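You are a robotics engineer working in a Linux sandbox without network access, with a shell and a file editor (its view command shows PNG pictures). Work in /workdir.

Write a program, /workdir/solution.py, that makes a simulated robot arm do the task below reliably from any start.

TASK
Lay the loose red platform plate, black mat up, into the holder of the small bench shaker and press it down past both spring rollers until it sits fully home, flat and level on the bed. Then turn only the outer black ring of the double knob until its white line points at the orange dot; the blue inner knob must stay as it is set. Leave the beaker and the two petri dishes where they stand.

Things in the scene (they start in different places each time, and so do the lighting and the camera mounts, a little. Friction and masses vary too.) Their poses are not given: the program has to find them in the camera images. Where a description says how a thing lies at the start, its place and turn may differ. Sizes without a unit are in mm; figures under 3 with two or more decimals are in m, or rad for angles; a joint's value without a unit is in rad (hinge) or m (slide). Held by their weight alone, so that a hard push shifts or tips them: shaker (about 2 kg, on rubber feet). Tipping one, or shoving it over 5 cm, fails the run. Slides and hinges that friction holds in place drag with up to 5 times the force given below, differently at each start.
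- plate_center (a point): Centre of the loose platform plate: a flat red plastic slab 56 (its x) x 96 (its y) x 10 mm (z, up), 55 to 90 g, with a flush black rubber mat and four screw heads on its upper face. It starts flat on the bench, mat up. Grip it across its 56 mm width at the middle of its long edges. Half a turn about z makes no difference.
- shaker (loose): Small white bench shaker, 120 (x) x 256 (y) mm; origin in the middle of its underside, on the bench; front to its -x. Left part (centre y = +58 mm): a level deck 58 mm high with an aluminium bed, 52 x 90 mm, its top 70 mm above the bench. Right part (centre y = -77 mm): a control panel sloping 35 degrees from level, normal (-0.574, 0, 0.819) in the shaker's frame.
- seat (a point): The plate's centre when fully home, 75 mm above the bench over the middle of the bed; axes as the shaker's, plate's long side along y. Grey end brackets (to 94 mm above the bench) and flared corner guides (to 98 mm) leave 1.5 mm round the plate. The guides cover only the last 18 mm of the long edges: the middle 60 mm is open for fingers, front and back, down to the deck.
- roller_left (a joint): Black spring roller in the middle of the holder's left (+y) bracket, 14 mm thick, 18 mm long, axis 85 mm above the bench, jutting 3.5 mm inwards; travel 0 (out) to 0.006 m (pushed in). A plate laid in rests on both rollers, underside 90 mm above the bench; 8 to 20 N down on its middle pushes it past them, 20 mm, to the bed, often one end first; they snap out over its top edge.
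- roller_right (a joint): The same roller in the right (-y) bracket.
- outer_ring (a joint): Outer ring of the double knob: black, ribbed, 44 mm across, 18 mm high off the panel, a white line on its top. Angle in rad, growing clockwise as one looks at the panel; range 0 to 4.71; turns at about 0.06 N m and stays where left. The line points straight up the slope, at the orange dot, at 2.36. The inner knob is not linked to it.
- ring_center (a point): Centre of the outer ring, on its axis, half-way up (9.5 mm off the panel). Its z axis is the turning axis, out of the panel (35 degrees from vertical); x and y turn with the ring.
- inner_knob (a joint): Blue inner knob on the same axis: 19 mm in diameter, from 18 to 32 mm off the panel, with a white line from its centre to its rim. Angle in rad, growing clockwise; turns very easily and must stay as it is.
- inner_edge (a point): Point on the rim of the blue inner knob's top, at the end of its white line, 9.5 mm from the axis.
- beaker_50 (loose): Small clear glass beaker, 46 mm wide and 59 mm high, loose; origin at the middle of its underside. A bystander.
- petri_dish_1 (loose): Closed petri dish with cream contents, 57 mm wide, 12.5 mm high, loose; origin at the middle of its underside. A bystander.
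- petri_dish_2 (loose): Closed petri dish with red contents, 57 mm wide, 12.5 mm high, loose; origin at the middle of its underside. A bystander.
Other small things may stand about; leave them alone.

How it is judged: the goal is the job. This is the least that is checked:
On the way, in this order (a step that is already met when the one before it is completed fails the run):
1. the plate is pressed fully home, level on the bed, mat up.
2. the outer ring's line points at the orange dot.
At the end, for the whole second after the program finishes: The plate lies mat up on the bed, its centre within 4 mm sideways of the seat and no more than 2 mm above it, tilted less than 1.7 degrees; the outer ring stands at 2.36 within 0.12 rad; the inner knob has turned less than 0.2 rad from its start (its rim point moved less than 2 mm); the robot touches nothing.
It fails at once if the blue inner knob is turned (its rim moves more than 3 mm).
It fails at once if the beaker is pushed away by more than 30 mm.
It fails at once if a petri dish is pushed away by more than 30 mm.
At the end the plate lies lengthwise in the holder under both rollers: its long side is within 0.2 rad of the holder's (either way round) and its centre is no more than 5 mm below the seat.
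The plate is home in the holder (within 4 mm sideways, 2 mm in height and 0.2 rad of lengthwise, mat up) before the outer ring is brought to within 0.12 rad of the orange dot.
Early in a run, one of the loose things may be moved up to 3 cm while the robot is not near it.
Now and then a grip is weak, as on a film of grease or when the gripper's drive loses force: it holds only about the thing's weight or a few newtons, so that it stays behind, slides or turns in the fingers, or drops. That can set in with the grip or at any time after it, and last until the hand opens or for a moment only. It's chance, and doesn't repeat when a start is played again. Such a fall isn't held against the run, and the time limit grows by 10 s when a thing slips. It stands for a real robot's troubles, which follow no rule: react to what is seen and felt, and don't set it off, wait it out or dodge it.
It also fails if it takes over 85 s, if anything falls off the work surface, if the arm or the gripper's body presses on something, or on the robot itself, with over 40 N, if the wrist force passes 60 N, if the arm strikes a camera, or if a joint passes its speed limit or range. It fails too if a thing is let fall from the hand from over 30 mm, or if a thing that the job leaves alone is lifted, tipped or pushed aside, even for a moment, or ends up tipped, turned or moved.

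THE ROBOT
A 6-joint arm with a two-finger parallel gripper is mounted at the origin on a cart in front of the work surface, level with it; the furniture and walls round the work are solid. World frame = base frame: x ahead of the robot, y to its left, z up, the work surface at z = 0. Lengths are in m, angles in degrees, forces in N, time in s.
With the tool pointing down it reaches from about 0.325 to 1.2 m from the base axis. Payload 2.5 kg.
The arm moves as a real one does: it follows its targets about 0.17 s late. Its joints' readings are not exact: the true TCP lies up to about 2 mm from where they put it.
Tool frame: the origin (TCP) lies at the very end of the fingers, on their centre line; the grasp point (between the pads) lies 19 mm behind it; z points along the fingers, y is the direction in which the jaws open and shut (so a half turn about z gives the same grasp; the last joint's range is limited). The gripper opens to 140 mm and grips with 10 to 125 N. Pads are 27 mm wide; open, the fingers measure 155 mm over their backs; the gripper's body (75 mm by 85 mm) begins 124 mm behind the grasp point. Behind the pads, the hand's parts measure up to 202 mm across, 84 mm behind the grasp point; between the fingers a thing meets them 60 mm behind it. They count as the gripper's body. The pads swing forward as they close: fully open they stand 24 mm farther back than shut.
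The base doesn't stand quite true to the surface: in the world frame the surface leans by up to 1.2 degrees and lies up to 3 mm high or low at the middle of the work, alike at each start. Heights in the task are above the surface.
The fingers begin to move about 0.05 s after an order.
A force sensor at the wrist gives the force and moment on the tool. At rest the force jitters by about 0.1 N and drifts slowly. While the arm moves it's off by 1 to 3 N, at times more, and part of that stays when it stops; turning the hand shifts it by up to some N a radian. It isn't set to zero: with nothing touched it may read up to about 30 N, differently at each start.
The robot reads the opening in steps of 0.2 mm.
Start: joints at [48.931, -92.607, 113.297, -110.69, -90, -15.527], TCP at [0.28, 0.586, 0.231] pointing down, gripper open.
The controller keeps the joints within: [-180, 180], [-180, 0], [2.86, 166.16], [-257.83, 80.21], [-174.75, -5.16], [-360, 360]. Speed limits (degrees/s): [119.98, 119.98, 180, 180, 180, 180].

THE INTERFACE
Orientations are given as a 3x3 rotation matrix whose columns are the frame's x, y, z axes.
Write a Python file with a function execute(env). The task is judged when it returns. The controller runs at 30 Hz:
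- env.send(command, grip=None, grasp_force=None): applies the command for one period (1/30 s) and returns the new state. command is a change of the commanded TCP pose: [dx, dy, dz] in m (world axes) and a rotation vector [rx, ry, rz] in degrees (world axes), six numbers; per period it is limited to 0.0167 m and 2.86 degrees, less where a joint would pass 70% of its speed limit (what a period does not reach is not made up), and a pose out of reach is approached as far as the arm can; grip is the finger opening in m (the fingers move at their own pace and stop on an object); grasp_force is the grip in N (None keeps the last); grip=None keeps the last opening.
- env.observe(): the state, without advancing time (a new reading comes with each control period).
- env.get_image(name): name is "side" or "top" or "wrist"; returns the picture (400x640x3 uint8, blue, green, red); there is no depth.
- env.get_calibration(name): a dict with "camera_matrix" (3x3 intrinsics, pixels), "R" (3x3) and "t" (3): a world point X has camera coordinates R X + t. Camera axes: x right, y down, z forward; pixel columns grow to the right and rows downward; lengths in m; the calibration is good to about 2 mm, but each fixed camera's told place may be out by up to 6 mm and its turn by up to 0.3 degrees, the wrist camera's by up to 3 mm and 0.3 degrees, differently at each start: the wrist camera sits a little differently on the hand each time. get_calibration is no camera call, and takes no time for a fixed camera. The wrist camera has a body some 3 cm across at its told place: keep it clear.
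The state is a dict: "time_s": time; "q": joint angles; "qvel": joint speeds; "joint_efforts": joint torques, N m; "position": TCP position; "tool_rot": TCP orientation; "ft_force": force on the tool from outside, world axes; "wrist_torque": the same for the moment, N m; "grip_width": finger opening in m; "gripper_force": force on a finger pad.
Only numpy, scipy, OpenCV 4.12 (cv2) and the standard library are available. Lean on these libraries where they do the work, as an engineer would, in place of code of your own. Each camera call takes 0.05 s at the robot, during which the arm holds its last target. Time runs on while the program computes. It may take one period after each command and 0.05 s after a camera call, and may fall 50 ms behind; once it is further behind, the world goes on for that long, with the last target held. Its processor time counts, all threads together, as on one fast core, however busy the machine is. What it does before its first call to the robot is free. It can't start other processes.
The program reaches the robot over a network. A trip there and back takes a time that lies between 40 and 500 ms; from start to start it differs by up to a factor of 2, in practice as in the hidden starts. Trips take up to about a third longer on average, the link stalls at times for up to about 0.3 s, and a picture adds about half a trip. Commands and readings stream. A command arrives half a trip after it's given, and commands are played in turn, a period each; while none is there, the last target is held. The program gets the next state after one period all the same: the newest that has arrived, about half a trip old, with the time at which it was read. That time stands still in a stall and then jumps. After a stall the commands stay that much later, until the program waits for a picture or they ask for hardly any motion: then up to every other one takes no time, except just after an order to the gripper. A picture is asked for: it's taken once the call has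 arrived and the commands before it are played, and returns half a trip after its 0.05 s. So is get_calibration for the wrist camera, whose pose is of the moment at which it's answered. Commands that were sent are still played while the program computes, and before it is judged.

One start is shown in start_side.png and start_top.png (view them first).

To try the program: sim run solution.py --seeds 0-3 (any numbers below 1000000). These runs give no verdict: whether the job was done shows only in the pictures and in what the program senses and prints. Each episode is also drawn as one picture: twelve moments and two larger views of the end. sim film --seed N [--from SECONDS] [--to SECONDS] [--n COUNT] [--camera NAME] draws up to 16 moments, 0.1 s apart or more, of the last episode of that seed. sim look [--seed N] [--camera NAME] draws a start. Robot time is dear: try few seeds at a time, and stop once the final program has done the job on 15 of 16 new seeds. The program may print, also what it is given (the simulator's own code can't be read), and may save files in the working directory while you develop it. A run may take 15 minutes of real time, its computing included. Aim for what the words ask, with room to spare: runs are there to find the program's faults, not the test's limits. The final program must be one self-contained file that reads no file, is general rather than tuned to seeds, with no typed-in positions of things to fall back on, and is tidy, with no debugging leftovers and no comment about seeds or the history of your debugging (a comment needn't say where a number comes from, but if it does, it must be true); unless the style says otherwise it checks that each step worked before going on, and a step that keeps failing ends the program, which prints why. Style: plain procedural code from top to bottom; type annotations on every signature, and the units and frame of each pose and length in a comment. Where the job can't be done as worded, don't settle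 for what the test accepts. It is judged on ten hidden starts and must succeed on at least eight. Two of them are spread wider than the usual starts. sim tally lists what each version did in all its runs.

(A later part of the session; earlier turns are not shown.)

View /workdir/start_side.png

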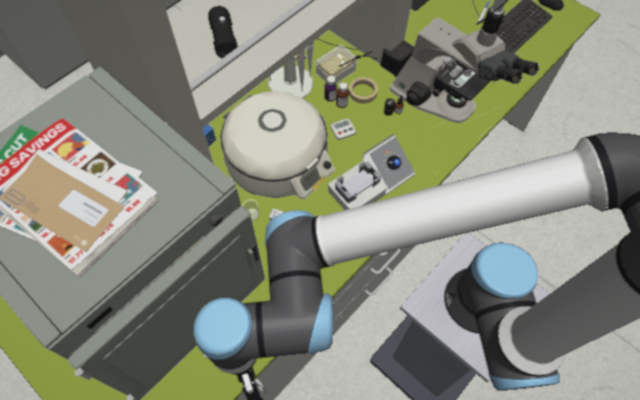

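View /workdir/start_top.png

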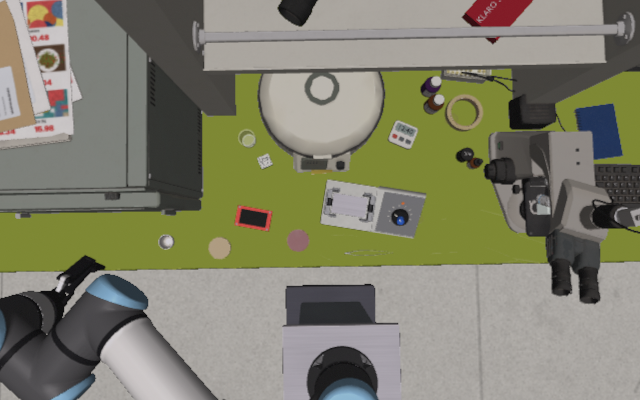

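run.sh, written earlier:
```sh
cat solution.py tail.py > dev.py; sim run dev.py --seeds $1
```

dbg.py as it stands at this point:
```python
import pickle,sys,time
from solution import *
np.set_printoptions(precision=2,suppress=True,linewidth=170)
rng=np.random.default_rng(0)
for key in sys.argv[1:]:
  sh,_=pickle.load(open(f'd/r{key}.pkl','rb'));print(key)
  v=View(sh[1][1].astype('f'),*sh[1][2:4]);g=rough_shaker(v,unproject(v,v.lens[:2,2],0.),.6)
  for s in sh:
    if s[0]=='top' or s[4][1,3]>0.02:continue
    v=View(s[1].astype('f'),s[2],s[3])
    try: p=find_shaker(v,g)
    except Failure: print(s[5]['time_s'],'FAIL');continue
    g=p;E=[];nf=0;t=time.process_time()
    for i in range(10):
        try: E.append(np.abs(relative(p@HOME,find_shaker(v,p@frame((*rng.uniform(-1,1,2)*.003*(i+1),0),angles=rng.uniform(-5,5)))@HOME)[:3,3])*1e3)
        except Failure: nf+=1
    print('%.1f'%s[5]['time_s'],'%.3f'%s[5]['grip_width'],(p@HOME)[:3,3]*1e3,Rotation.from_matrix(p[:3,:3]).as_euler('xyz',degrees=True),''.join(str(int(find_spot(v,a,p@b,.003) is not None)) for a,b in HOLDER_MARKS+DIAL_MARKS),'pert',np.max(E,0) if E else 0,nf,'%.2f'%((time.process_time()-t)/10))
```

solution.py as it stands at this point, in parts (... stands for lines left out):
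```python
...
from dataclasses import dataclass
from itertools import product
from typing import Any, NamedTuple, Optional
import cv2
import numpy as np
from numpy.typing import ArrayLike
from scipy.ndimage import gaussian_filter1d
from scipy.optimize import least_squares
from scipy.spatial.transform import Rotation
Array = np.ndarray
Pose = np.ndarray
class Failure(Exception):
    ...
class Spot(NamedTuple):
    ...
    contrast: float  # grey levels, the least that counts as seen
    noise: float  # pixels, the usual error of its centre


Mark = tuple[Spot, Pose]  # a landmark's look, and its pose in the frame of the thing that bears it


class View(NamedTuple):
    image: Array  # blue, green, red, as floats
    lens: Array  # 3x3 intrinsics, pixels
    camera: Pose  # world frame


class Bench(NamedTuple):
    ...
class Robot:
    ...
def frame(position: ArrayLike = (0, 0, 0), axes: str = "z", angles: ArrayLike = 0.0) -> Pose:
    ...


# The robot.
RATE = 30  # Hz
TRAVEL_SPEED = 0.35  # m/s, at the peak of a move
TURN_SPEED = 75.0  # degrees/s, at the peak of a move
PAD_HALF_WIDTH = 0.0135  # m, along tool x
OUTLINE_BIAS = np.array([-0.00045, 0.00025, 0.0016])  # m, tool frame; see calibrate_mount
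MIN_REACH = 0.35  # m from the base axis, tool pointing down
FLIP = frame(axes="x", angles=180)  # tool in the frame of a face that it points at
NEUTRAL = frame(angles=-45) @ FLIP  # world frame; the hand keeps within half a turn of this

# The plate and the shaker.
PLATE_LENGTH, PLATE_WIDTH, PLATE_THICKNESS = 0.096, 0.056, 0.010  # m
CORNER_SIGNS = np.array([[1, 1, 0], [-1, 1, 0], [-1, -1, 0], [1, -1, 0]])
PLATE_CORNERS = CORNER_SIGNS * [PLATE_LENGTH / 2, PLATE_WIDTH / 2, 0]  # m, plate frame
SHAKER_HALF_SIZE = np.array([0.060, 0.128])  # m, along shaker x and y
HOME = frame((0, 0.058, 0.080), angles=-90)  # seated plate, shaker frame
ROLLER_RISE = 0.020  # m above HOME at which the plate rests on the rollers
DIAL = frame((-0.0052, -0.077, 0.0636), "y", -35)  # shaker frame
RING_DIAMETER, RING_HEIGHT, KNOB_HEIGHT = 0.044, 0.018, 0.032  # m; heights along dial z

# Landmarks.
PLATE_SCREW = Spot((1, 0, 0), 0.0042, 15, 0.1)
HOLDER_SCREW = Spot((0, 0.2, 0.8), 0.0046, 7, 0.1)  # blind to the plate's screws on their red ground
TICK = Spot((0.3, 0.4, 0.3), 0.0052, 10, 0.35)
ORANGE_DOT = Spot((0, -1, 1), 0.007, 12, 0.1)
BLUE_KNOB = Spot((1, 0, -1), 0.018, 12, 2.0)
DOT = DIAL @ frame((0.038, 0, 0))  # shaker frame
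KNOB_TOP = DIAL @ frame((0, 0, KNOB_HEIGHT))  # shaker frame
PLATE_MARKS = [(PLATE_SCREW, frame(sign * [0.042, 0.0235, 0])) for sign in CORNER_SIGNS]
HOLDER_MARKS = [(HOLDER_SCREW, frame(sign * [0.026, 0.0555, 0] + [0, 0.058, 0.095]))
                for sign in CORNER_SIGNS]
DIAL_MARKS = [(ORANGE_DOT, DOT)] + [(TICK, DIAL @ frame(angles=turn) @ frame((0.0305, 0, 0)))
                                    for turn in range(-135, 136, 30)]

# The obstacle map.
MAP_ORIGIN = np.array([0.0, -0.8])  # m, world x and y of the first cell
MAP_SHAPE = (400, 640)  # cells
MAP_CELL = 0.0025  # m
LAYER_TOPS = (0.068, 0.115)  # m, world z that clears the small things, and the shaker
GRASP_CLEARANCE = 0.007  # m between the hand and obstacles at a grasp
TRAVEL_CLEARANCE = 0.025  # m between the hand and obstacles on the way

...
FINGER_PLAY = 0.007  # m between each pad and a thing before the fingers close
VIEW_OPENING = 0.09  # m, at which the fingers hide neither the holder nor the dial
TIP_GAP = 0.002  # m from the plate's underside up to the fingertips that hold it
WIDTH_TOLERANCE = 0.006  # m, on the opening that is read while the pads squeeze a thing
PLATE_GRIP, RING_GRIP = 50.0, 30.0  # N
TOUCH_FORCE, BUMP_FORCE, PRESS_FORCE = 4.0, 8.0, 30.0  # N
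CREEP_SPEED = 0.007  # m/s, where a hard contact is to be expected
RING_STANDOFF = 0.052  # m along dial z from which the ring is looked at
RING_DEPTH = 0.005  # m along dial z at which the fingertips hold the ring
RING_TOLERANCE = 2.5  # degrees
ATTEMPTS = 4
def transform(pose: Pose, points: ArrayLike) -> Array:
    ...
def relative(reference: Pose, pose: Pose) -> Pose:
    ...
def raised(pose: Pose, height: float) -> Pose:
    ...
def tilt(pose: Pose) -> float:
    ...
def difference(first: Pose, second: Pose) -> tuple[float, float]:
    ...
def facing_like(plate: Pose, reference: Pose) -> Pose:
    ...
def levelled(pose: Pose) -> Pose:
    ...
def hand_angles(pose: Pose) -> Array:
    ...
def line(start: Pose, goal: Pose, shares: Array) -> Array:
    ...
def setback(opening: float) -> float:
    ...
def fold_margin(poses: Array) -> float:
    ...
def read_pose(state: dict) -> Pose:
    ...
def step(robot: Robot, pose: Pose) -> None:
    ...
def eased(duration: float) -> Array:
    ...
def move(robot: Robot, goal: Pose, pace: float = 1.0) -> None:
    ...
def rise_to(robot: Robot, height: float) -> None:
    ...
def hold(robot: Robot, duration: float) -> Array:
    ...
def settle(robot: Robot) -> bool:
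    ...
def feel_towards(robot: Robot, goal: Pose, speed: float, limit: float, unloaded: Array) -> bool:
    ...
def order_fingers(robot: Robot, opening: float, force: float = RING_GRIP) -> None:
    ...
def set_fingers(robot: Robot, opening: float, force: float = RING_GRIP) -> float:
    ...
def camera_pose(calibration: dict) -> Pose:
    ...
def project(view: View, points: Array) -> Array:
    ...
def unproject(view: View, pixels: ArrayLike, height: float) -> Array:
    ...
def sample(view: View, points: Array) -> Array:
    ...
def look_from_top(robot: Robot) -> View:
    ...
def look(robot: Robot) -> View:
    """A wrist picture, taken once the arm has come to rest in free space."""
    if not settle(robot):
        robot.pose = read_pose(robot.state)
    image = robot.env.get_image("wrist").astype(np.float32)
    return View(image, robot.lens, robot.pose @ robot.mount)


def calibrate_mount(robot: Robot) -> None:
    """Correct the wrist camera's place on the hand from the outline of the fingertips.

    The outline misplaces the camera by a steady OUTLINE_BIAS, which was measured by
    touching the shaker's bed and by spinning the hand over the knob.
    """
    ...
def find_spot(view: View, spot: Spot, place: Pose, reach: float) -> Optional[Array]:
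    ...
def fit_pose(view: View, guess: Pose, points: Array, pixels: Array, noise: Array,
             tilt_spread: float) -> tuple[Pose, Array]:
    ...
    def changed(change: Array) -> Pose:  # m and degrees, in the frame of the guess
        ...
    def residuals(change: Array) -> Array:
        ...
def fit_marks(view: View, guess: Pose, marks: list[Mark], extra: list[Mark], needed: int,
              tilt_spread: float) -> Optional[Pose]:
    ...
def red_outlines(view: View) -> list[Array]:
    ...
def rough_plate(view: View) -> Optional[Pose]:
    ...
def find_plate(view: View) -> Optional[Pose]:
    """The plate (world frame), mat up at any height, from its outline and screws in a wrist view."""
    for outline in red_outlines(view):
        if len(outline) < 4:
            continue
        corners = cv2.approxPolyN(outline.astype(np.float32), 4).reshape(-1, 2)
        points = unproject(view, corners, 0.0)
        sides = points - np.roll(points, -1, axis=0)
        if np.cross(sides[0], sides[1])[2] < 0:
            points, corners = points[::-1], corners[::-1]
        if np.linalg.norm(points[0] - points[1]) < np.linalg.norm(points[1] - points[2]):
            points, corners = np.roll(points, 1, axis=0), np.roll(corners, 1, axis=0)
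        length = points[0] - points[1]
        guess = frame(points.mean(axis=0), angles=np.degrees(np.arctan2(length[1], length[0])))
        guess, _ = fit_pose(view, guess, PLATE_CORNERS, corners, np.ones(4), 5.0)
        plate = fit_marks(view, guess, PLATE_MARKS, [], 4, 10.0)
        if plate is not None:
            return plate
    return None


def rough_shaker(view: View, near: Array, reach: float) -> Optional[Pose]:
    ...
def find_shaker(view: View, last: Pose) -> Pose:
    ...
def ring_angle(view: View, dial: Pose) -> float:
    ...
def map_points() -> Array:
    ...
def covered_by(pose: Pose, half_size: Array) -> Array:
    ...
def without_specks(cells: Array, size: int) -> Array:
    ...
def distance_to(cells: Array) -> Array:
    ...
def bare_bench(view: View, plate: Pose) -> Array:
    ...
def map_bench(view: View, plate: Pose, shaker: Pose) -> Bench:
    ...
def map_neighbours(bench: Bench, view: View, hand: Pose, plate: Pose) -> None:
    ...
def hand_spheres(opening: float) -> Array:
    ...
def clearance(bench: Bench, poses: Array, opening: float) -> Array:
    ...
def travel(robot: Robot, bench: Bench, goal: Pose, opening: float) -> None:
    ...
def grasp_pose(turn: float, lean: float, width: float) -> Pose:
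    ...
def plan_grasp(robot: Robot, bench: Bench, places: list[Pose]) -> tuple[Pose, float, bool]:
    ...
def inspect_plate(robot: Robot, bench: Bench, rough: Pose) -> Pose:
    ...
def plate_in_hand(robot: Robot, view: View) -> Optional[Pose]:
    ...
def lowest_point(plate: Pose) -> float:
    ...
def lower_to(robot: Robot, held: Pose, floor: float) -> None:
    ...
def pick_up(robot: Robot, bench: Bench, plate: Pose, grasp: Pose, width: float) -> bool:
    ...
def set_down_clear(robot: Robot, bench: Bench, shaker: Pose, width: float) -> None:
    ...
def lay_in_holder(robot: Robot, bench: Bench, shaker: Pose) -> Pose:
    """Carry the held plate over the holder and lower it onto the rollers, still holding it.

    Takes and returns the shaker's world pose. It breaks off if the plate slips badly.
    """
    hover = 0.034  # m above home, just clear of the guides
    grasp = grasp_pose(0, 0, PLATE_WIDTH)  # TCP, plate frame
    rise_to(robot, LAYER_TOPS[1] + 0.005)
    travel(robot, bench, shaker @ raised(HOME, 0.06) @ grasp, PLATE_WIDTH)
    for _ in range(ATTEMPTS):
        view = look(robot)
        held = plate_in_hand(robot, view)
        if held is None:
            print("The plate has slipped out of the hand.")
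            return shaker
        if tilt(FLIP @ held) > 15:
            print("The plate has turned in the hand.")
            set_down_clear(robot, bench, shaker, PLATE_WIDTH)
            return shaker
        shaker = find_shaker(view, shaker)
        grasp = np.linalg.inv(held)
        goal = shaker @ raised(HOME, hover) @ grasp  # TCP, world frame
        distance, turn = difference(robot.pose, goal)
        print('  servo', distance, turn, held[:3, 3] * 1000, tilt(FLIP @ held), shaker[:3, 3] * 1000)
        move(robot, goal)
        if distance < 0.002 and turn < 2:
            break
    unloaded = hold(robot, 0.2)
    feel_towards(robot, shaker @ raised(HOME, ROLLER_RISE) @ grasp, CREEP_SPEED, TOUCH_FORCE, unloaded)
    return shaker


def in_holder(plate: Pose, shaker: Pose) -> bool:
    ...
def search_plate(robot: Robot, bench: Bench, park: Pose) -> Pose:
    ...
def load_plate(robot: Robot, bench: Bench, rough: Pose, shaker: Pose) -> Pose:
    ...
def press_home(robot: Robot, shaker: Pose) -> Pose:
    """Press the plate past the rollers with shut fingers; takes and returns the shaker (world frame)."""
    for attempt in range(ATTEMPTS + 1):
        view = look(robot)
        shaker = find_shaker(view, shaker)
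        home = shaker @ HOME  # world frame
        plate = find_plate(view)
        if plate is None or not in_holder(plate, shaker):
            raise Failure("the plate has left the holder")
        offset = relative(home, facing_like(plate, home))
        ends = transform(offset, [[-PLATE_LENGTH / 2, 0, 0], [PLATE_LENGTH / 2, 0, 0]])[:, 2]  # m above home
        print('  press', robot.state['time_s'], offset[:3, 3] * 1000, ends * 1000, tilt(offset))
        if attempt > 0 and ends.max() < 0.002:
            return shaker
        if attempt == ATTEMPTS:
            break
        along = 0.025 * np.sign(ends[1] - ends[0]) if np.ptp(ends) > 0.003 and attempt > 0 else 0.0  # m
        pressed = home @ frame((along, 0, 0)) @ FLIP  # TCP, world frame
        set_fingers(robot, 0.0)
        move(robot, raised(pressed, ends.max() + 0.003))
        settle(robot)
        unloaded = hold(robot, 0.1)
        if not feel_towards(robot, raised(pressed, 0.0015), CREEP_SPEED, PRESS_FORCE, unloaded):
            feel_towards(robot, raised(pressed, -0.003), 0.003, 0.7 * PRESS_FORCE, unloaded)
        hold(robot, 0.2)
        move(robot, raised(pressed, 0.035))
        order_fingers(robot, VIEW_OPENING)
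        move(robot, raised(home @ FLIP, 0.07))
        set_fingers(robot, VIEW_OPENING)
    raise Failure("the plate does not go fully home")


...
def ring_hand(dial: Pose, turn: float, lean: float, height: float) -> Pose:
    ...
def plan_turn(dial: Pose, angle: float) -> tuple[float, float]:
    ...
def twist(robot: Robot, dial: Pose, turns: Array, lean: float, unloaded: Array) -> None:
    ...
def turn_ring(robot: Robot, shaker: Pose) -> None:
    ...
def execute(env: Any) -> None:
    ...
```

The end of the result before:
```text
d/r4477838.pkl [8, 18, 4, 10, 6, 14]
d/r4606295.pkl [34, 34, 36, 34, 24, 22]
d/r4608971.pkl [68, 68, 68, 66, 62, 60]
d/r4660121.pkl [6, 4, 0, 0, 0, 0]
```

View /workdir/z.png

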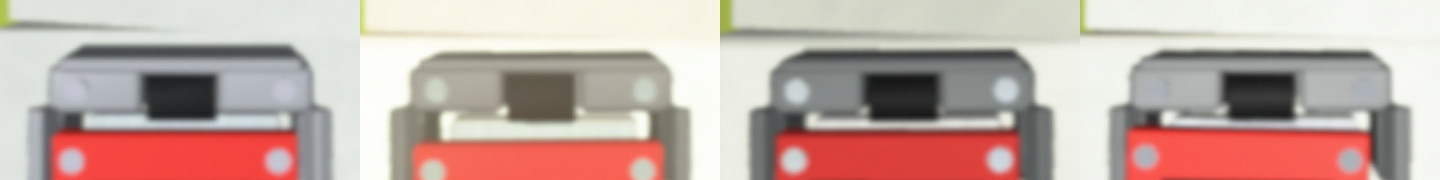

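```bash
cd /workdir; cat > pan.py <<'E'
import pickle,glob
from solution import *
np.set_printoptions(precision=2,suppress=True,linewidth=170)
V=[]
for f in glob.glob('d/c[0-9]*.pkl'): V+=[(View(*v),s) for v,p,s in pickle.load(open(f,'rb'))]
for f in sorted(glob.glob('d/r[0-9]*.pkl')):
  sh,_=pickle.load(open(f,'rb'))
  v=View(sh[1][1].astype('f'),*sh[1][2:4]);g=rough_shaker(v,unproject(v,v.lens[:2,2],0.),.6)
  V+=[(View(s[1].astype('f'),s[2],s[3]),g) for s in sh[-4:] if s[4][1,3]<0.02]
T=[]
for v,g in V:
    p=find_shaker(v,g);d=p@DIAL;o=[]
    for ax,sg in((0,1),(0,-1),(1,1)):
        r=np.arange(.043,.075,.00005);e=[]
        for t in(-.03,0,.03):
            P=np.zeros((1,len(r),3));P[...,ax]=sg*r;P[...,1-ax]=t
            e.append(r[gaussian_filter1d(sample(v,transform(d,P))[0].mean(1),10,order=1).argmax()]*1e3)
        o.append(np.array(e))
    print(*o,sum(find_spot(v,a,p@b,.003) is not None for a,b in HOLDER_MARKS))
    Y,X=np.meshgrid(np.arange(-80,80,.5),np.arange(-80,80,.5),indexing='ij');T.append(sample(v,transform(d,np.stack([X/1e3,Y/1e3,X*0],-1))).clip(0,255).astype('u1'))
cv2.imwrite('z.png',np.vstack([np.hstack(T[i:i+6]) for i in range(0,len(T)-5,6)]))
E
python3 pan.py
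```

View /workdir/z.png

```text
[64.5  64.35 64.4 ] [60.95 61.4  61.15] [52.75 52.7  52.6 ] 2
[64.05 64.2  64.35] [61.35 61.35 61.35] [52.85 52.8  52.65] 3
[62.25 62.4  69.45] [62.2  62.15 62.2 ] [51.55 51.55 51.8 ] 2
[63.05 63.   62.95] [61.9  61.95 61.95] [52.05 51.95 51.95] 3
[62.75 62.7  62.8 ] [61.8 61.6 61.7] [52.6 52.8 52.7] 4
[61.35 61.9  62.1 ] [61.5 62.5 62.3] [53.2  53.15 53.05] 2
[64.45 64.5  64.55] [61.3  60.95 61.35] [53.1  53.1  52.95] 4
[64.25 64.5  64.55] [61.15 61.15 61.2 ] [53.2  53.15 53.2 ] 4
[62.4  62.55 69.7 ] [62.45 62.45 62.45] [52.55 52.3  52.3 ] 2
[63.2  63.15 63.15] [62.   61.85 61.8 ] [52.45 52.35 52.45] 3
[62.8  62.95 62.95] [61.9 61.9 62.2] [53.05 53.05 53.1 ] 4
[61.45 62.2  62.25] [70.05 62.8  62.65] [53.6  53.4  53.45] 2
[64.25 64.25 64.05] [61.35 61.45 61.45] [53.05 53.1  53.15] 4
[64.4  64.45 64.35] [61.4  61.5  61.45] [53.1  52.95 53.05] 4
[62.3 62.3 73.5] [62.05 62.2  62.2 ] [51.9  52.15 52.05] 2
[62.9  62.85 62.95] [61.8 61.7 61.7] [52.15 52.25 52.1 ] 3
[62.75 62.85 62.7 ] [61.75 61.9  62.  ] [52.95 53.05 52.9 ] 4
[60.9 62.  62. ] [61.8  62.65 62.6 ] [53.4  53.35 53.35] 2
[64.8  64.85 64.75] [61.35 60.7  61.2 ] [52.9  73.85 72.65] 3
[64.8  64.85 64.7 ] [61.15 60.8  61.2 ] [52.95 73.9  72.7 ] 3
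[63.55 63.5  63.55] [62.05 61.95 73.3 ] [68.7  73.85 72.85] 4
[63.9  63.6  63.65] [62.1 62.2 62.2] [70.35 52.6  52.75] 3
[64.35 64.15 64.15] [61.2  60.95 61.2 ] [53.   52.85 53.  ] 4
[64.3  64.15 64.25] [61.2 61.  61.3] [53.  52.9 53. ] 4
[62.75 62.6  62.8 ] [61.5  61.55 61.75] [52.6  52.85 52.85] 4
[62.85 62.9  62.85] [61.65 61.55 61.55] [51.9 52.  52.1] 3
[64.35 64.5  64.45] [61.35 61.05 61.4 ] [53.   52.85 52.85] 4
[64.35 64.45 64.35] [61.35 61.   61.35] [53.   52.85 52.9 ] 4
[62.55 62.65 62.75] [61.85 61.85 60.7 ] [53.05 52.9  52.95] 4
[62.75 62.85 62.95] [65.45 61.9  61.85] [52.25 52.1  63.1 ] 2
[64.35 64.3  64.25] [61.4  61.5  61.75] [52.95 52.6  52.75] 0
[64.1 64.2 64.1] [61.15 61.65 61.55] [53.  52.7 52.7] 0
```

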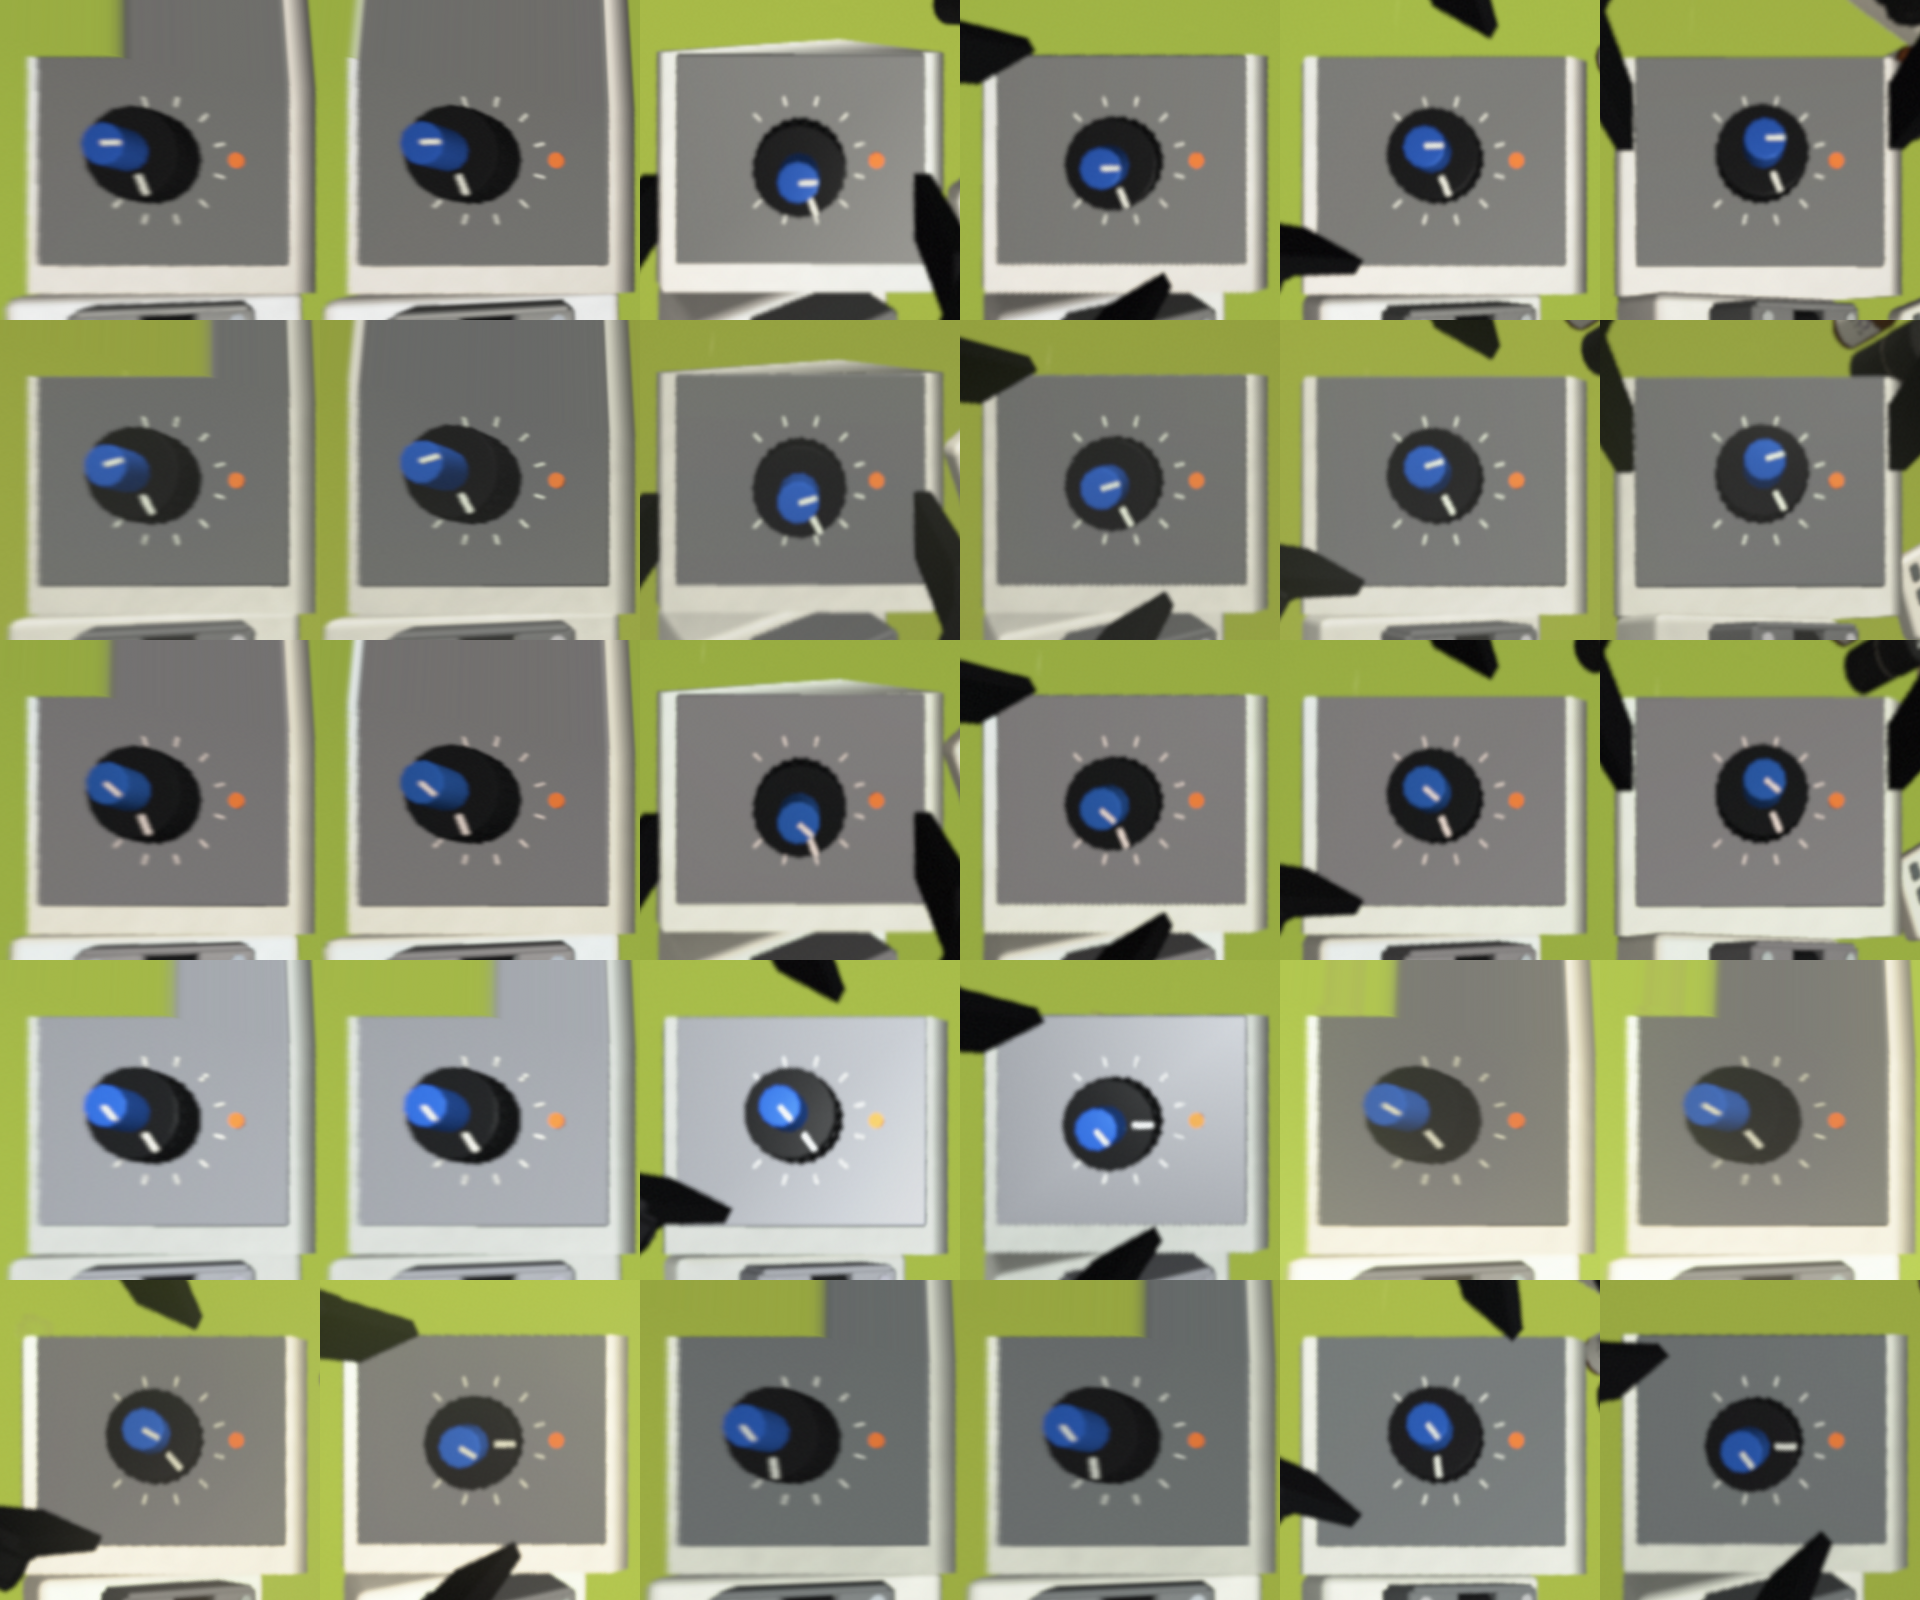

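```bash
cd /workdir; cat > e3.py <<'E'
exec(open('ed.py').read())
rep("HOLDER_SCREW = Spot((0, 0.2, 0.8), 0.0046, 7, 0.1)  # blind to the plate's screws on their red ground","HOLDER_SCREW = Spot((0.5, 0.4, 0.1), 0.0046, 18, 0.1)")
rep("ORANGE_DOT = Spot((0, -1, 1)","ORANGE_DOT = Spot((-0.4, -0.6, 1)")
rep("class View(",'''class Sighting(NamedTuple):
    """A point of a thing, and where it appears along one direction of a picture."""
    point: Array  # m, in the thing's frame
    pixel: Array
    direction: Array  # unit vector in the picture
    noise: float  # pixels


class View(''')
rep("\n# The obstacle map.",'''# Dark outlines on a light ground: (x, y, lowest z, highest z; m, dial frame; outward x, outward y).
PANEL_OUTLINE = np.array(
    [(side * 0.0625, y, -0.0042, -0.0013, side, 0) for side in (-1, 1) for y in np.linspace(-0.03, 0.045, 6)]
    + [(x, 0.0529, -0.0042, -0.0013, 0, 1) for x in np.linspace(-0.055, 0.055, 8)])
RING_OUTLINE = np.array([(RING_DIAMETER / 2 * x, RING_DIAMETER / 2 * y, -0.001, RING_HEIGHT - 0.001, x, y)
                         for x, y in ((np.cos(turn), np.sin(turn)) for turn in np.radians(range(0, 360, 14)))])

# The obstacle map.''')
fn('calibrate_mount','')
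fn('fit_pose','''
def sight_marks(view: View, pose: Pose, marks: list[Mark], reach: float) -> list[Sighting]:
    """Two sightings for each landmark seen within a reach (m) of where a thing's world pose puts it."""
    sightings = []
    for spot, place in marks:
        centre = find_spot(view, spot, pose @ place, reach)
        if centre is not None:
            sightings += [Sighting(place[:3, 3], project(view, centre), axis, spot.noise) for axis in np.eye(2)]
    return sightings


def sight_edges(view: View, pose: Pose, points: Array, outward: Array, reach: float) -> list[Sighting]:
    """Sightings of dark-to-light edges within a reach (m) of where a thing's world pose puts them.

    The points on the edges (m) and the unit vectors from dark to light are in the thing's frame.
    """
    offsets = np.arange(-reach, reach, 0.00005)  # m
    scans = transform(pose, points[:, None] + offsets[:, None] * outward[:, None])
    slopes = gaussian_filter1d(sample(view, scans).mean(axis=2), 8, axis=1, order=1, mode="nearest")
    sightings = []
    for point, away, pixels, slope in zip(points, outward, project(view, scans), slopes):
        peak = slope.argmax()
        if slope[peak] > 0.3 and 5 < peak < len(offsets) - 5:  # grey levels from one offset to the next
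            along = project(view, transform(pose, point + 0.001 * np.cross(away, (0, 0, 1))))
            along -= project(view, transform(pose, point))
            sightings.append(Sighting(point, pixels[peak], along[::-1] * [1, -1] / np.linalg.norm(along), 0.3))
    return sightings


def sight_outline(view: View, shaker: Pose, outline: Array, reach: float) -> list[Sighting]:
    """Sightings of an outline on the dial within a reach (m); the shaker is in the world frame."""
    outward = np.insert(outline[:, 4:], 2, 0, axis=1)
    camera = relative(shaker @ DIAL, view.camera)[:2, 3]  # m, dial frame
    side_seen = np.sum((camera - outline[:, :2]) * outline[:, 4:], axis=1) > 0
    points = np.column_stack([outline[:, :2], np.where(side_seen, outline[:, 2], outline[:, 3])])
    return [sighting._replace(point=transform(DIAL, sighting.point))
            for sighting in sight_edges(view, shaker @ DIAL, points, outward, reach)]


def misses(view: View, pose: Pose, sightings: list[Sighting]) -> Array:
    """By how many times its noise each sighting disagrees with a thing's world pose."""
    if not sightings:
        return np.zeros(0)
    points, pixels, directions, noise = map(np.array, zip(*sightings))
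    return np.sum((project(view, transform(pose, points)) - pixels) * directions, axis=1) / noise


def agreeing(view: View, pose: Pose, sightings: list[Sighting]) -> int:
    """The number of sightings that agree with a thing's world pose."""
    return int(np.sum(np.abs(misses(view, pose, sightings)) < 4))


def fit_pose(view: View, guess: Pose, sightings: list[Sighting], shift: float, turns: ArrayLike) -> Pose:
    """The world pose that best explains a thing's sightings; those that miss by far count little.

    It is expected within about a shift (m) and turns (degrees about x, y and z) of the guess.
    """
    spread = np.concatenate([[shift] * 3, turns])

    def changed(change: Array) -> Pose:  # m and degrees, in the frame of the guess
        return guess @ frame(change[:3], "xyz", change[3:])

    def residuals(change: Array) -> Array:
        return np.concatenate([2 * np.arcsinh(misses(view, changed(change), sightings) / 2), change / spread])

    fit = least_squares(residuals, np.zeros(6), x_scale=[0.001] * 3 + [1] * 3, ftol=1e-5, max_nfev=40)
    return changed(fit.x)


def calibrate_mount(robot: Robot) -> None:
    """Correct the wrist camera's place on the hand from the outline of the fingertips.

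    The outline misplaces the camera by a steady OUTLINE_BIAS, which was measured by
    touching the shaker's bed and by spinning the hand over the knob.
    """
    view = look(robot)
    half, tip = robot.state["grip_width"] / 2, -setback(robot.state["grip_width"])  # m
    # Points (m) on the fingertips' inner and near edges, and the way out of the finger; tool frame.
    edges = [((x, side * half, tip), (0, -side, 0))
             for side in (-1, 1) for x in np.linspace(-0.009, 0.009, 7)]
    edges += [((PAD_HALF_WIDTH, side * (half + y), tip), (1, 0, 0))
              for side in (-1, 1) for y in (0.003, 0.004, 0.005)]
    points, outward = np.array(edges).transpose(1, 0, 2)
    hand = robot.pose  # the TCP as the camera sees it, world frame
    for reach in (0.006, 0.003, 0.002):  # m
        sightings = sight_edges(view, hand, points, outward, reach)
        hand = fit_pose(view, robot.pose, sightings, 0.005, (0.01, 0.01, 0.01))
    if agreeing(view, hand, sightings) < 0.7 * len(points):
        raise Failure("the fingertips are not where the wrist camera should see them")
    robot.mount = frame(-OUTLINE_BIAS) @ relative(hand, view.camera)
''')
fn('fit_marks','''
def fit_marks(view: View, guess: Pose, marks: list[Mark], needed: int, tilt_spread: float) -> Optional[Pose]:
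    """A thing's world pose from its landmarks; None unless the needed number of them agree.

    The guess (world frame) must be good to a few mm, and its tilt to about tilt_spread (degrees).
    """
    pose = guess
    for reach in (0.007, 0.003):  # m
        sightings = sight_marks(view, pose, marks, reach)
        if len(sightings) < 2 * needed:
            return None
        pose = fit_pose(view, guess, sightings, 0.02, (tilt_spread, tilt_spread, 10))
    return pose if agreeing(view, pose, sightings) >= 2 * needed else None
''')
rep("""        guess, _ = fit_pose(view, guess, PLATE_CORNERS, corners, np.ones(4), 5.0)
        plate = fit_marks(view, guess, PLATE_MARKS, [], 4, 10.0)""","""        sightings = [Sighting(point, pixel, axis, 1.5)
                     for point, pixel in zip(PLATE_CORNERS, corners) for axis in np.eye(2)]
        plate = fit_marks(view, fit_pose(view, guess, sightings, 0.2, (8, 8, 10)), PLATE_MARKS, 4, 10)""")
fn('find_shaker','''
def track_shaker(view: View, last: Pose, screws: list[Mark]) -> Pose:
    """Refine the shaker's world pose, last known to about 3 mm, from all that a wrist view shows of it.

    Glare may blot out any of the cues but the ring's outline. Give only screws that are not covered.
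    """
    shaker = last
    for reach in (0.004, 0.002):  # m
        ring = sight_outline(view, shaker, RING_OUTLINE, reach)
        others = sight_outline(view, shaker, PANEL_OUTLINE, reach) + sight_marks(view, shaker, DIAL_MARKS + screws, reach)
        ring = [sighting._replace(noise=0.6) for sighting in ring]  # pixels, for its ribs
        shaker = fit_pose(view, last, ring + others, 0.003, (0.4, 0.4, 1.0))
    if agreeing(view, shaker, ring) < len(RING_OUTLINE) / 2:
        raise Failure("the wrist camera has lost sight of the ring")
    return shaker


def find_shaker(view: View, last: Pose, screws: list[Mark]) -> Pose:
    """The shaker (world frame) in a view from above the holder, within 5 cm of its last world pose."""
    for guess in (levelled(last), rough_shaker(view, (last @ KNOB_TOP)[:3, 3], 0.06)):
        shaker = None if guess is None else fit_marks(view, guess, DIAL_MARKS, 7, 0.4)
        if shaker is not None and find_spot(view, ORANGE_DOT, shaker @ DOT, 0.002) is not None:
            return track_shaker(view, shaker, screws)
    raise Failure("the wrist camera cannot make out the shaker")
''')
rep("""        shaker = find_shaker(view, shaker)
        grasp =""","""        shaker = find_shaker(view, shaker, HOLDER_MARKS[2:])  # the plate covers the left bracket
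        grasp =""")
rep("""find_shaker(view, shaker)
        home""","""find_shaker(view, shaker, HOLDER_MARKS)
        home""")
s=s.replace("find_shaker(view, shaker)\n","track_shaker(view, shaker, [])\n")
open('solution.py','w').write(s)
E
python3 e3.py; cat > dbg.py <<'E'
import pickle,sys,time
from solution import *
np.set_printoptions(precision=2,suppress=True,linewidth=190)
rng=np.random.default_rng(0)
f=lambda p:(p@HOME)[:3,3]*1e3
for key in sys.argv[1:]:
  sh,_=pickle.load(open(f'd/r{key}.pkl','rb'));s=sh[0]
  class E:
    def get_image(_,n):return s[1]
  r=Robot(E(),s[5],s[4],s[2],relative(s[4],s[3]));r.state=dict(s[5],position=s[4][:3,3],tool_rot=s[4][:3,:3]);calibrate_mount(r)
  print(key,(r.mount-relative(sh[2][4],sh[2][3]))[:3,3]*1e3)
  v=View(sh[1][1].astype('f'),*sh[1][2:4]);g=rough_shaker(v,unproject(v,v.lens[:2,2],0.),.6)
  for s in sh[2:]:
    if s[0]=='top':continue
    v=View(s[1].astype('f'),s[2],s[3]);pl=find_plate(v)
    if s[4][1,3]>0.03:
        if pl is None: print('no plate',s[5]['time_s'])
        continue
    t=time.process_time()
    if tilt(s[4]@FLIP)>15:
        p=track_shaker(v,g,[]);t=time.process_time()-t;rg=sight_outline(v,p,RING_OUTLINE,.003);q=fit_pose(v,g,rg,.003,(.4,.4,1))
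        print('ring',(p@DIAL)[:3,3]*1e3,(q@DIAL)[:3,3]*1e3,Rotation.from_matrix(p[:3,:3]).as_euler('xyz',degrees=True),ring_angle(v,p@DIAL),ring_angle(v,q@DIAL),len(rg),(misses(v,p,rg)*.3).round(1),t);g=p;continue
    try: p=find_shaker(v,g,HOLDER_MARKS[2:] if s[5]['grip_width']<.06 else HOLDER_MARKS)
    except Failure as e: print(s[5]['time_s'],e);continue
    t=time.process_time()-t;g=p;E=[];nf=0
    for i in range(6):
        try: E.append(f(find_shaker(v,p@frame((*rng.uniform(-1,1,2)*.005*(i+1),0),angles=rng.uniform(-5,5)),[]))-f(p))
        except Failure: nf+=1
    print('%.1f'%s[5]['time_s'],'%.3f'%s[5]['grip_width'],f(p),Rotation.from_matrix(p[:3,:3]).as_euler('xyz',degrees=True),'noscrew',np.mean(E,0),np.ptp(E,0).max().round(2),nf,'%.2f'%t,None if pl is None else relative(p@HOME,pl)[:3,3]*1e3)
E
python3 dbg.py 4608971 4660121 4477838
```

```text
4608971 [-0.01 -0.    0.  ]
30.5 0.053 [ 477.97 -116.45   79.03] [ 0.44 -0.05 -9.82] noscrew [-0.26 -0.12 -0.1 ] 0.04 0 0.04 [-2.26  3.96 60.57]
31.6 0.053 [ 477.65 -116.44   78.9 ] [ 0.41  0.01 -9.81] noscrew [ 0.08 -0.09 -0.38] 0.04 0 0.04 [-0.07  0.26 34.24]
32.5 0.053 [ 477.65 -116.36   78.74] [ 0.34 -0.07 -9.81] noscrew [-0.12 -0.12 -0.23] 0.03 0 0.04 [-0.25 -0.65 31.39]
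33.5 0.053 [ 477.58 -116.39   78.73] [ 0.39  0.08 -9.8 ] noscrew [-0.1  -0.11 -0.05] 0.01 0 0.04 [-0.7  -1.61 28.05]
38.0 0.070 [ 478.05 -116.18   79.08] [ 0.55  0.01 -9.79] noscrew [-0.01 -0.1  -0.24] 0.03 0 0.04 [-0.15  0.24 19.8 ]
38.0 0.070 [ 478.08 -116.2    79.04] [ 0.55 -0.04 -9.79] noscrew [-0.18 -0.09 -0.18] 0.05 0 0.04 [-0.24  0.25 19.52]
46.9 0.090 [ 478.1  -116.24   79.15] [ 0.56  0.04 -9.8 ] noscrew [-0.09 -0.16 -0.7 ] 0.02 0 0.04 [0.14 1.45 0.19]
46.9 0.090 [ 478.11 -116.25   79.13] [ 0.56  0.03 -9.8 ] noscrew [-0.08 -0.15 -0.64] 0.04 0 0.04 [0.19 1.46 0.37]
ring [ 448.95 -248.15   63.36] [ 451.68 -250.63   56.01] [ 0.13  0.47 -9.8 ] 82.3203909052117 82.56645240860495 26 [ 0.9  1.2  1.6  1.5  1.3  0.7  1.3  0.9  0.7 -0.1  0.2  0.2  0.7  1.   0.8  0.9  1.2  0.7  1.   0.6  1.1  0.7  0.3  0.6 -0.2  0.5] 0.02513548899999929
ring [ 449.29 -248.46   63.09] [ 451.78 -247.47   55.56] [ 0.04  0.61 -9.78] 0.10726430597750786 0.2777546956061957 26 [ 1.   0.9  1.1  0.4  0.2  0.6  0.9  0.7  0.8  1.   0.7  0.8  0.8  0.4  0.5  0.3  0.4  0.4 -0.2  0.5  0.6  1.2  1.4  1.7  1.6  1.4] 0.02062586399999944
4660121 [ 0. -0.  0.]
25.2 0.053 [465.18 -60.8   78.54] [0.46 0.36 4.19] noscrew [-0.01  0.    0.01] 0.03 0 0.04 [-2.35  6.57 61.16]
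26.2 0.053 [464.99 -60.73  78.68] [0.36 0.32 4.27] noscrew [-0.02 -0.    0.01] 0.06 0 0.04 [-0.62 -2.77 34.87]
4477838 [-0.01 -0.02 -0.04]
16.5 0.053 [467.09 -43.2   81.01] [ 0.47  0.13 -9.4 ] noscrew [ 0.01 -0.   -0.01] 0.06 0 0.04 [-0.66 -3.14 58.54]
17.5 0.053 [466.95 -43.34  80.62] [ 0.61  0.24 -9.39] noscrew [0.01 0.   0.  ] 0.02 0 0.04 [ 0.63  0.38 35.46]
18.4 0.053 [467.13 -43.33  80.72] [ 0.59  0.17 -9.49] noscrew [-0. -0. -0.] 0.05 0 0.05 [ 0.26 -0.51 32.72]
19.2 0.053 [467.14 -43.32  79.96] [ 0.31  0.26 -9.51] noscrew [-0.01  0.    0.  ] 0.02 0 0.04 [-0.07 -1.54 30.88]
22.5 0.070 [467.17 -43.1   80.93] [ 0.64 -0.03 -9.41] noscrew [-0.01  0.    0.01] 0.03 0 0.04 [ 0.05 -0.49 18.83]
24.0 0.070 [467.09 -43.2   80.16] [ 0.47  0.16 -9.47] noscrew [0.23 0.04 0.42] 0.02 0 0.04 [ 0.14 -0.64 19.78]
27.1 0.053 [467.09 -43.3   80.14] [ 0.36  0.03 -9.47] noscrew [-0.01 -0.   -0.01] 0.04 0 0.04 [-0.03 -0.72 40.8 ]
28.3 0.053 [467.21 -43.18  80.58] [ 0.41  0.25 -9.45] noscrew [-0. -0.  0.] 0.03 0 0.04 [-0.64 -2.28 52.68]
29.2 0.053 [466.98 -43.23  81.28] [ 0.68  0.04 -9.42] noscrew [ 0.01 -0.   -0.01] 0.02 0 0.04 [ 0.1   0.67 31.54]
30.1 0.053 [467.05 -43.31  80.24] [ 0.42  0.31 -9.47] noscrew [0.   0.   0.01] 0.07 0 0.04 [-0.12 -0.41 29.5 ]
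30.9 0.053 [466.92 -43.29  80.25] [ 0.47  0.32 -9.43] noscrew [-0.01  0.    0.02] 0.04 0 0.04 [-0.53 -1.31 26.26]
33.1 0.070 [467.47 -43.1   80.12] [ 0.25  0.12 -9.55] noscrew [-0.11  0.    0.16] 0.21 0 0.04 [-0.65 -0.45 19.19]
34.6 0.070 [467.23 -43.33  80.03] [ 0.55  0.08 -9.55] noscrew [-0.  0.  0.] 0.01 0 0.04 [-1.01 -0.33 18.73]
37.7 0.053 [467.04 -43.43  80.38] [ 0.7   0.34 -9.48] noscrew [0.   0.   0.01] 0.03 0 0.04 [-1.41 -0.46 39.84]
39.0 0.053 [467.2  -43.26  80.27] [ 0.43  0.29 -9.48] noscrew [-0.   -0.01 -0.01] 0.04 0 0.04 [-2.11 -2.36 48.42]
40.0 0.053 [467.11 -43.38  79.62] [ 0.23  0.33 -9.48] noscrew [ 0.01 -0.   -0.  ] 0.05 0 0.03 [ 0.06  0.47 29.57]
40.9 0.053 [467.03 -43.31  79.95] [ 0.33  0.14 -9.48] noscrew [ 0.   -0.   -0.01] 0.05 0 0.04 [-0.59 -0.2  26.24]
41.8 0.053 [466.89 -43.14  79.46] [ 0.28  0.2  -9.53] noscrew [-0.   -0.   -0.01] 0.04 0 0.03 [-1.4  -1.04 23.26]
46.2 0.070 [467.31 -43.09  80.31] [ 0.33  0.25 -9.47] noscrew [ 0.01 -0.01 -0.03] 0.02 0 0.04 [-0.36 -1.1  11.16]
46.2 0.070 [467.23 -43.12  80.29] [ 0.44  0.23 -9.43] noscrew [-0.    0.    0.01] 0.04 0 0.04 [-0.42 -1.   11.2 ]
55.2 0.090 [467.23 -43.16  80.42] [ 0.31  0.18 -9.42] noscrew [-0.01 -0.    0.01] 0.02 0 0.04 [ 0.45  0.15 -0.63]
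55.2 0.090 [467.26 -43.15  80.34] [ 0.25  0.09 -9.43] noscrew [-0.01  0.   -0.  ] 0.03 0 0.04 [ 0.42  0.13 -0.79]
ring [ 439.55 -175.16   66.02] [ 442.42 -177.95   55.33] [-0.11  0.15 -9.4 ] 54.527209797593706 55.22849619629732 26 [1.5 2.  1.7 1.4 1.5 1.1 1.  1.  0.3 0.5 0.8 1.3 1.3 1.3 1.2 1.1 1.3 1.1 1.2 1.1 0.8 0.9 0.8 0.3 0.8 1.2] 0.023010905999999665
ring [ 439.8  -176.16   64.95] [ 442.77 -175.09   53.74] [ 0.2   0.58 -9.44] -0.4911519994510621 -0.5859521462962097 26 [1.5 1.7 1.5 0.9 0.2 0.3 0.6 1.2 1.1 1.3 1.1 1.1 1.2 1.  1.  0.9 0.8 1.1 0.5 0.5 0.7 1.  1.5 2.  1.5 1.9] 0.024849649000000085
```

```bash
cd /workdir; cat > e4.py <<'E'
exec(open('ed.py').read())
a=s.index("RING_OUTLINE = np");b=s.index("\n# The obstacle map.")
s=s[:a]+'''RING_OUTLINE = np.array([(0.0213 * x, 0.0213 * y, -0.001, RING_HEIGHT - 0.001, x, y)
                         for x, y in (frame(angles=turn)[:2, 0] for turn in range(0, 360, 14))])
'''+s[b:]
open('solution.py','w').write(s)
E
python3 e4.py; sh run.sh 37,94,16,7,12,71
```

```text
seed 37: ran (51.4 s, 0.09 s of it while the program computed)
  peaks (forces smoothed over 0.04 s; joint_speed as a share of its limit): {'wrist_N': 23.58, 'joint_speed': 0.45}
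  printed:
      plate 5.3583 [405.42  54.25  10.68] [428.98  67.45  10.  ] 0.096 False 7.999999999999981 [22.23]
      lifted 0.022315465811513016 0.8776246969795379 0.09503500000000001
      plate 15.725 [393.11 104.01  11.84] [428.98  67.45  10.  ] 0.056 True 0.0 [32.22]
      lifted 0.021500902786925204 0.7438877832060228 0.053128
      servo 0.027517493354412663 1.7445295905509501 [ -0.2   -0.02 -10.11] 0.7877166497338896 [ 468.97 -118.1    -1.33]
      servo 0.00036042782572161285 0.09898251451629322 [ -0.23  -0.   -10.01] 0.7933326356977303 [ 468.8  -118.04   -1.09]
      press 30.2917 [-0.01 -0.01 20.76] [20.77 20.75] 0.3818505335152757
      press 38.7417 [0.09 1.58 0.36] [0.49 0.23] 0.3524752877005966
      ring 42.675 [ 469.75 -195.87   63.75] 60.41235655910464 29.828136671899987 0 [ -75.48 -122.47  155.7  -129.89  -55.67 -107.41]
      after 49.8417 [-0.1  -0.29 -0.33] -0.36989751057518305
    Done: the plate is home and the ring points at the dot.
    rec 4660121
seed 94: ran (50.22 s, 0.15 s of it while the program computed)
  peaks (forces smoothed over 0.04 s; joint_speed as a share of its limit): {'wrist_N': 27.52, 'joint_speed': 0.44}
  printed:
      plate 3.7917 [519.63 168.02  10.82] [512.14 146.59  10.  ] 0.056 True 0.0 [14.24]
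    The plate did not come up with the hand.
      plate 11.6583 [518.85 167.64  10.67] [512.14 146.59  10.  ] 0.056 True 0.0 [14.24]
      lifted 0.021307404727152715 0.7495593542432052 0.053128
      servo 0.024184426333796808 1.2081644648413643 [-0.05  0.   -9.99] 0.835674313641514 [457.66 -99.8    1.02]
      servo 0.0008270121060883 0.18107016786878424 [-0.05  0.02 -9.96] 0.7894412206476847 [457.61 -99.97   0.27]
      press 28.3833 [-0.23  0.48 18.15] [18.76 17.53] 0.8152319724017131
      press 37.3083 [ 0.1   1.58 -0.28] [ 0.04 -0.6 ] 0.5507493143479638
      ring 41.1667 [ 439.37 -175.11   66.37] 54.30905240526266 27.32415353291688 4 [ -71.22 -135.7   159.79 -131.61  -63.61  -84.28]
      after 48.5667 [-0.08 -0.81 -0.55] 0.5037338320286197
    Done: the plate is home and the ring points at the dot.
    rec 4477838
seed 16: ran (7.48 s, 0.12 s of it while the program computed)
  peaks (forces smoothed over 0.04 s; joint_speed as a share of its limit): {'wrist_N': 1.02, 'joint_speed': 0.35}
  printed:
    Stopped: there is no room for the fingers round the plate.
    rec 4337304
seed 7: ran (54.27 s, 0.13 s of it while the program computed)
  peaks (forces smoothed over 0.04 s; joint_speed as a share of its limit): {'wrist_N': 25.77, 'joint_speed': 0.45}
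  printed:
      plate 4.1917 [443.96 304.93  11.16] [455.09 309.92  10.  ] 0.056 False 23.999999999999975 [15.73]
      lifted 0.021521385047610822 0.7829762654373325 0.052441
      plate 17.9417 [494.64 262.67  10.53] [455.09 309.92  10.  ] 0.056 True 0.0 [40.74]
      lifted 0.021506933769403394 0.5108206038155354 0.053128
      servo 0.025888923914391553 1.292410356627731 [  0.3   -0.07 -10.26] 0.529443535609791 [467.22 -84.19  -0.94]
      servo 0.0002896827666399049 0.1299783663262833 [  0.3   -0.07 -10.27] 0.5421553728933555 [467.05 -84.39  -1.11]
      press 32.1333 [-0.02  0.19 19.1 ] [19.09 19.1 ] 0.38004608081326746
      press 40.675 [0.21 1.59 0.01] [-0.02  0.04] 0.3656693381888992
      ring 44.95 [ 454.43 -161.57   64.31] 73.48295105027309 36.37267373780606 0 [ -74.04 -135.4   160.22 -128.36  -57.75 -100.83]
      after 52.6583 [ 0.1  -0.38 -0.28] -0.18252301817406924
    Done: the plate is home and the ring points at the dot.
    rec 4613097
seed 12: ran (39.28 s, 0.13 s of it while the program computed)
  peaks (forces smoothed over 0.04 s; joint_speed as a share of its limit): {'wrist_N': 26.78, 'joint_speed': 0.44}
  printed:
      plate 3.5417 [490.87 265.29  10.97] [503.8  259.73  10.  ] 0.056 True 0.0 [19.24]
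      lifted 0.021558541480888163 1.093612292340715 0.053128
      servo 0.02681051204945161 1.9840400162646186 [ -0.07   0.05 -10.05] 1.2076392448988689 [458.11 -77.78  -1.07]
      servo 0.000416405963288944 0.20085417575121248 [-0.09  0.05 -9.97] 1.1953136412699954 [458.08 -77.79  -0.99]
      press 18.775 [ 0.06  0.08 19.63] [19.48 19.79] 0.5402839364984112
      press 27.05 [-0.17  1.4   0.44] [0.33 0.56] 0.33538839983358515
      ring 30.7833 [ 443.69 -154.1    64.63] 52.568153464566244 26.23560134712143 4 [ -69.84 -136.8   159.86 -129.59  -62.98  -84.69]
      after 37.7333 [-0.09 -0.26 -0.61] 0.13130015547590435
    Done: the plate is home and the ring points at the dot.
    rec 4426568
seed 71: ran (53.36 s, 0.07 s of it while the program computed)
  peaks (forces smoothed over 0.04 s; joint_speed as a share of its limit): {'wrist_N': 28.38, 'joint_speed': 0.44}
  printed:
      plate 3.025 [429.16 199.52  11.67] [414.83 222.52  10.  ] 0.096 False 0.0 [29.75]
      lifted 0.02120105844300807 0.9313716718382395 0.092974
      plate 18.075 [393.18 213.28  11.96] [414.83 222.52  10.  ] 0.056 True 0.0 [35.24]
      lifted 0.021382014224985327 0.8647235714801798 0.053128
      servo 0.026699619600253615 0.858070131472122 [  0.2   -0.14 -10.07] 0.961323134790901 [ 457.75 -136.49   -1.01]
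      servo 0.00041675626960553414 0.2376337947837753 [  0.19  -0.14 -10.04] 0.9472458336298712 [ 457.8  -136.79   -1.24]
      press 32.05 [ 0.02  0.21 19.67] [19.58 19.76] 0.16145281387174232
      press 40.3583 [0.29 1.45 0.35] [0.13 0.56] 0.290579436829408
      ring 44.425 [ 456.58 -214.71   63.9 ] 67.93066848419551 33.54127960452117 0 [ -78.64 -122.81  155.34 -127.77  -55.71 -113.21]
      after 51.775 [ 0.04 -0.52 -0.1 ] -0.371184584001328
    Done: the plate is home and the ring points at the dot.
    rec 4275287
seed 7 drawn, picture: /workdir/pics/film_15_7.png
seed 12 drawn, picture: /workdir/pics/film_15_12.png
seed 16 drawn, picture: /workdir/pics/film_15_16.png
seed 37 drawn, picture: /workdir/pics/film_15_37.png
seed 71 drawn, picture: /workdir/pics/film_15_71.png
seed 94 drawn, picture: /workdir/pics/film_15_94.png
6 run
```

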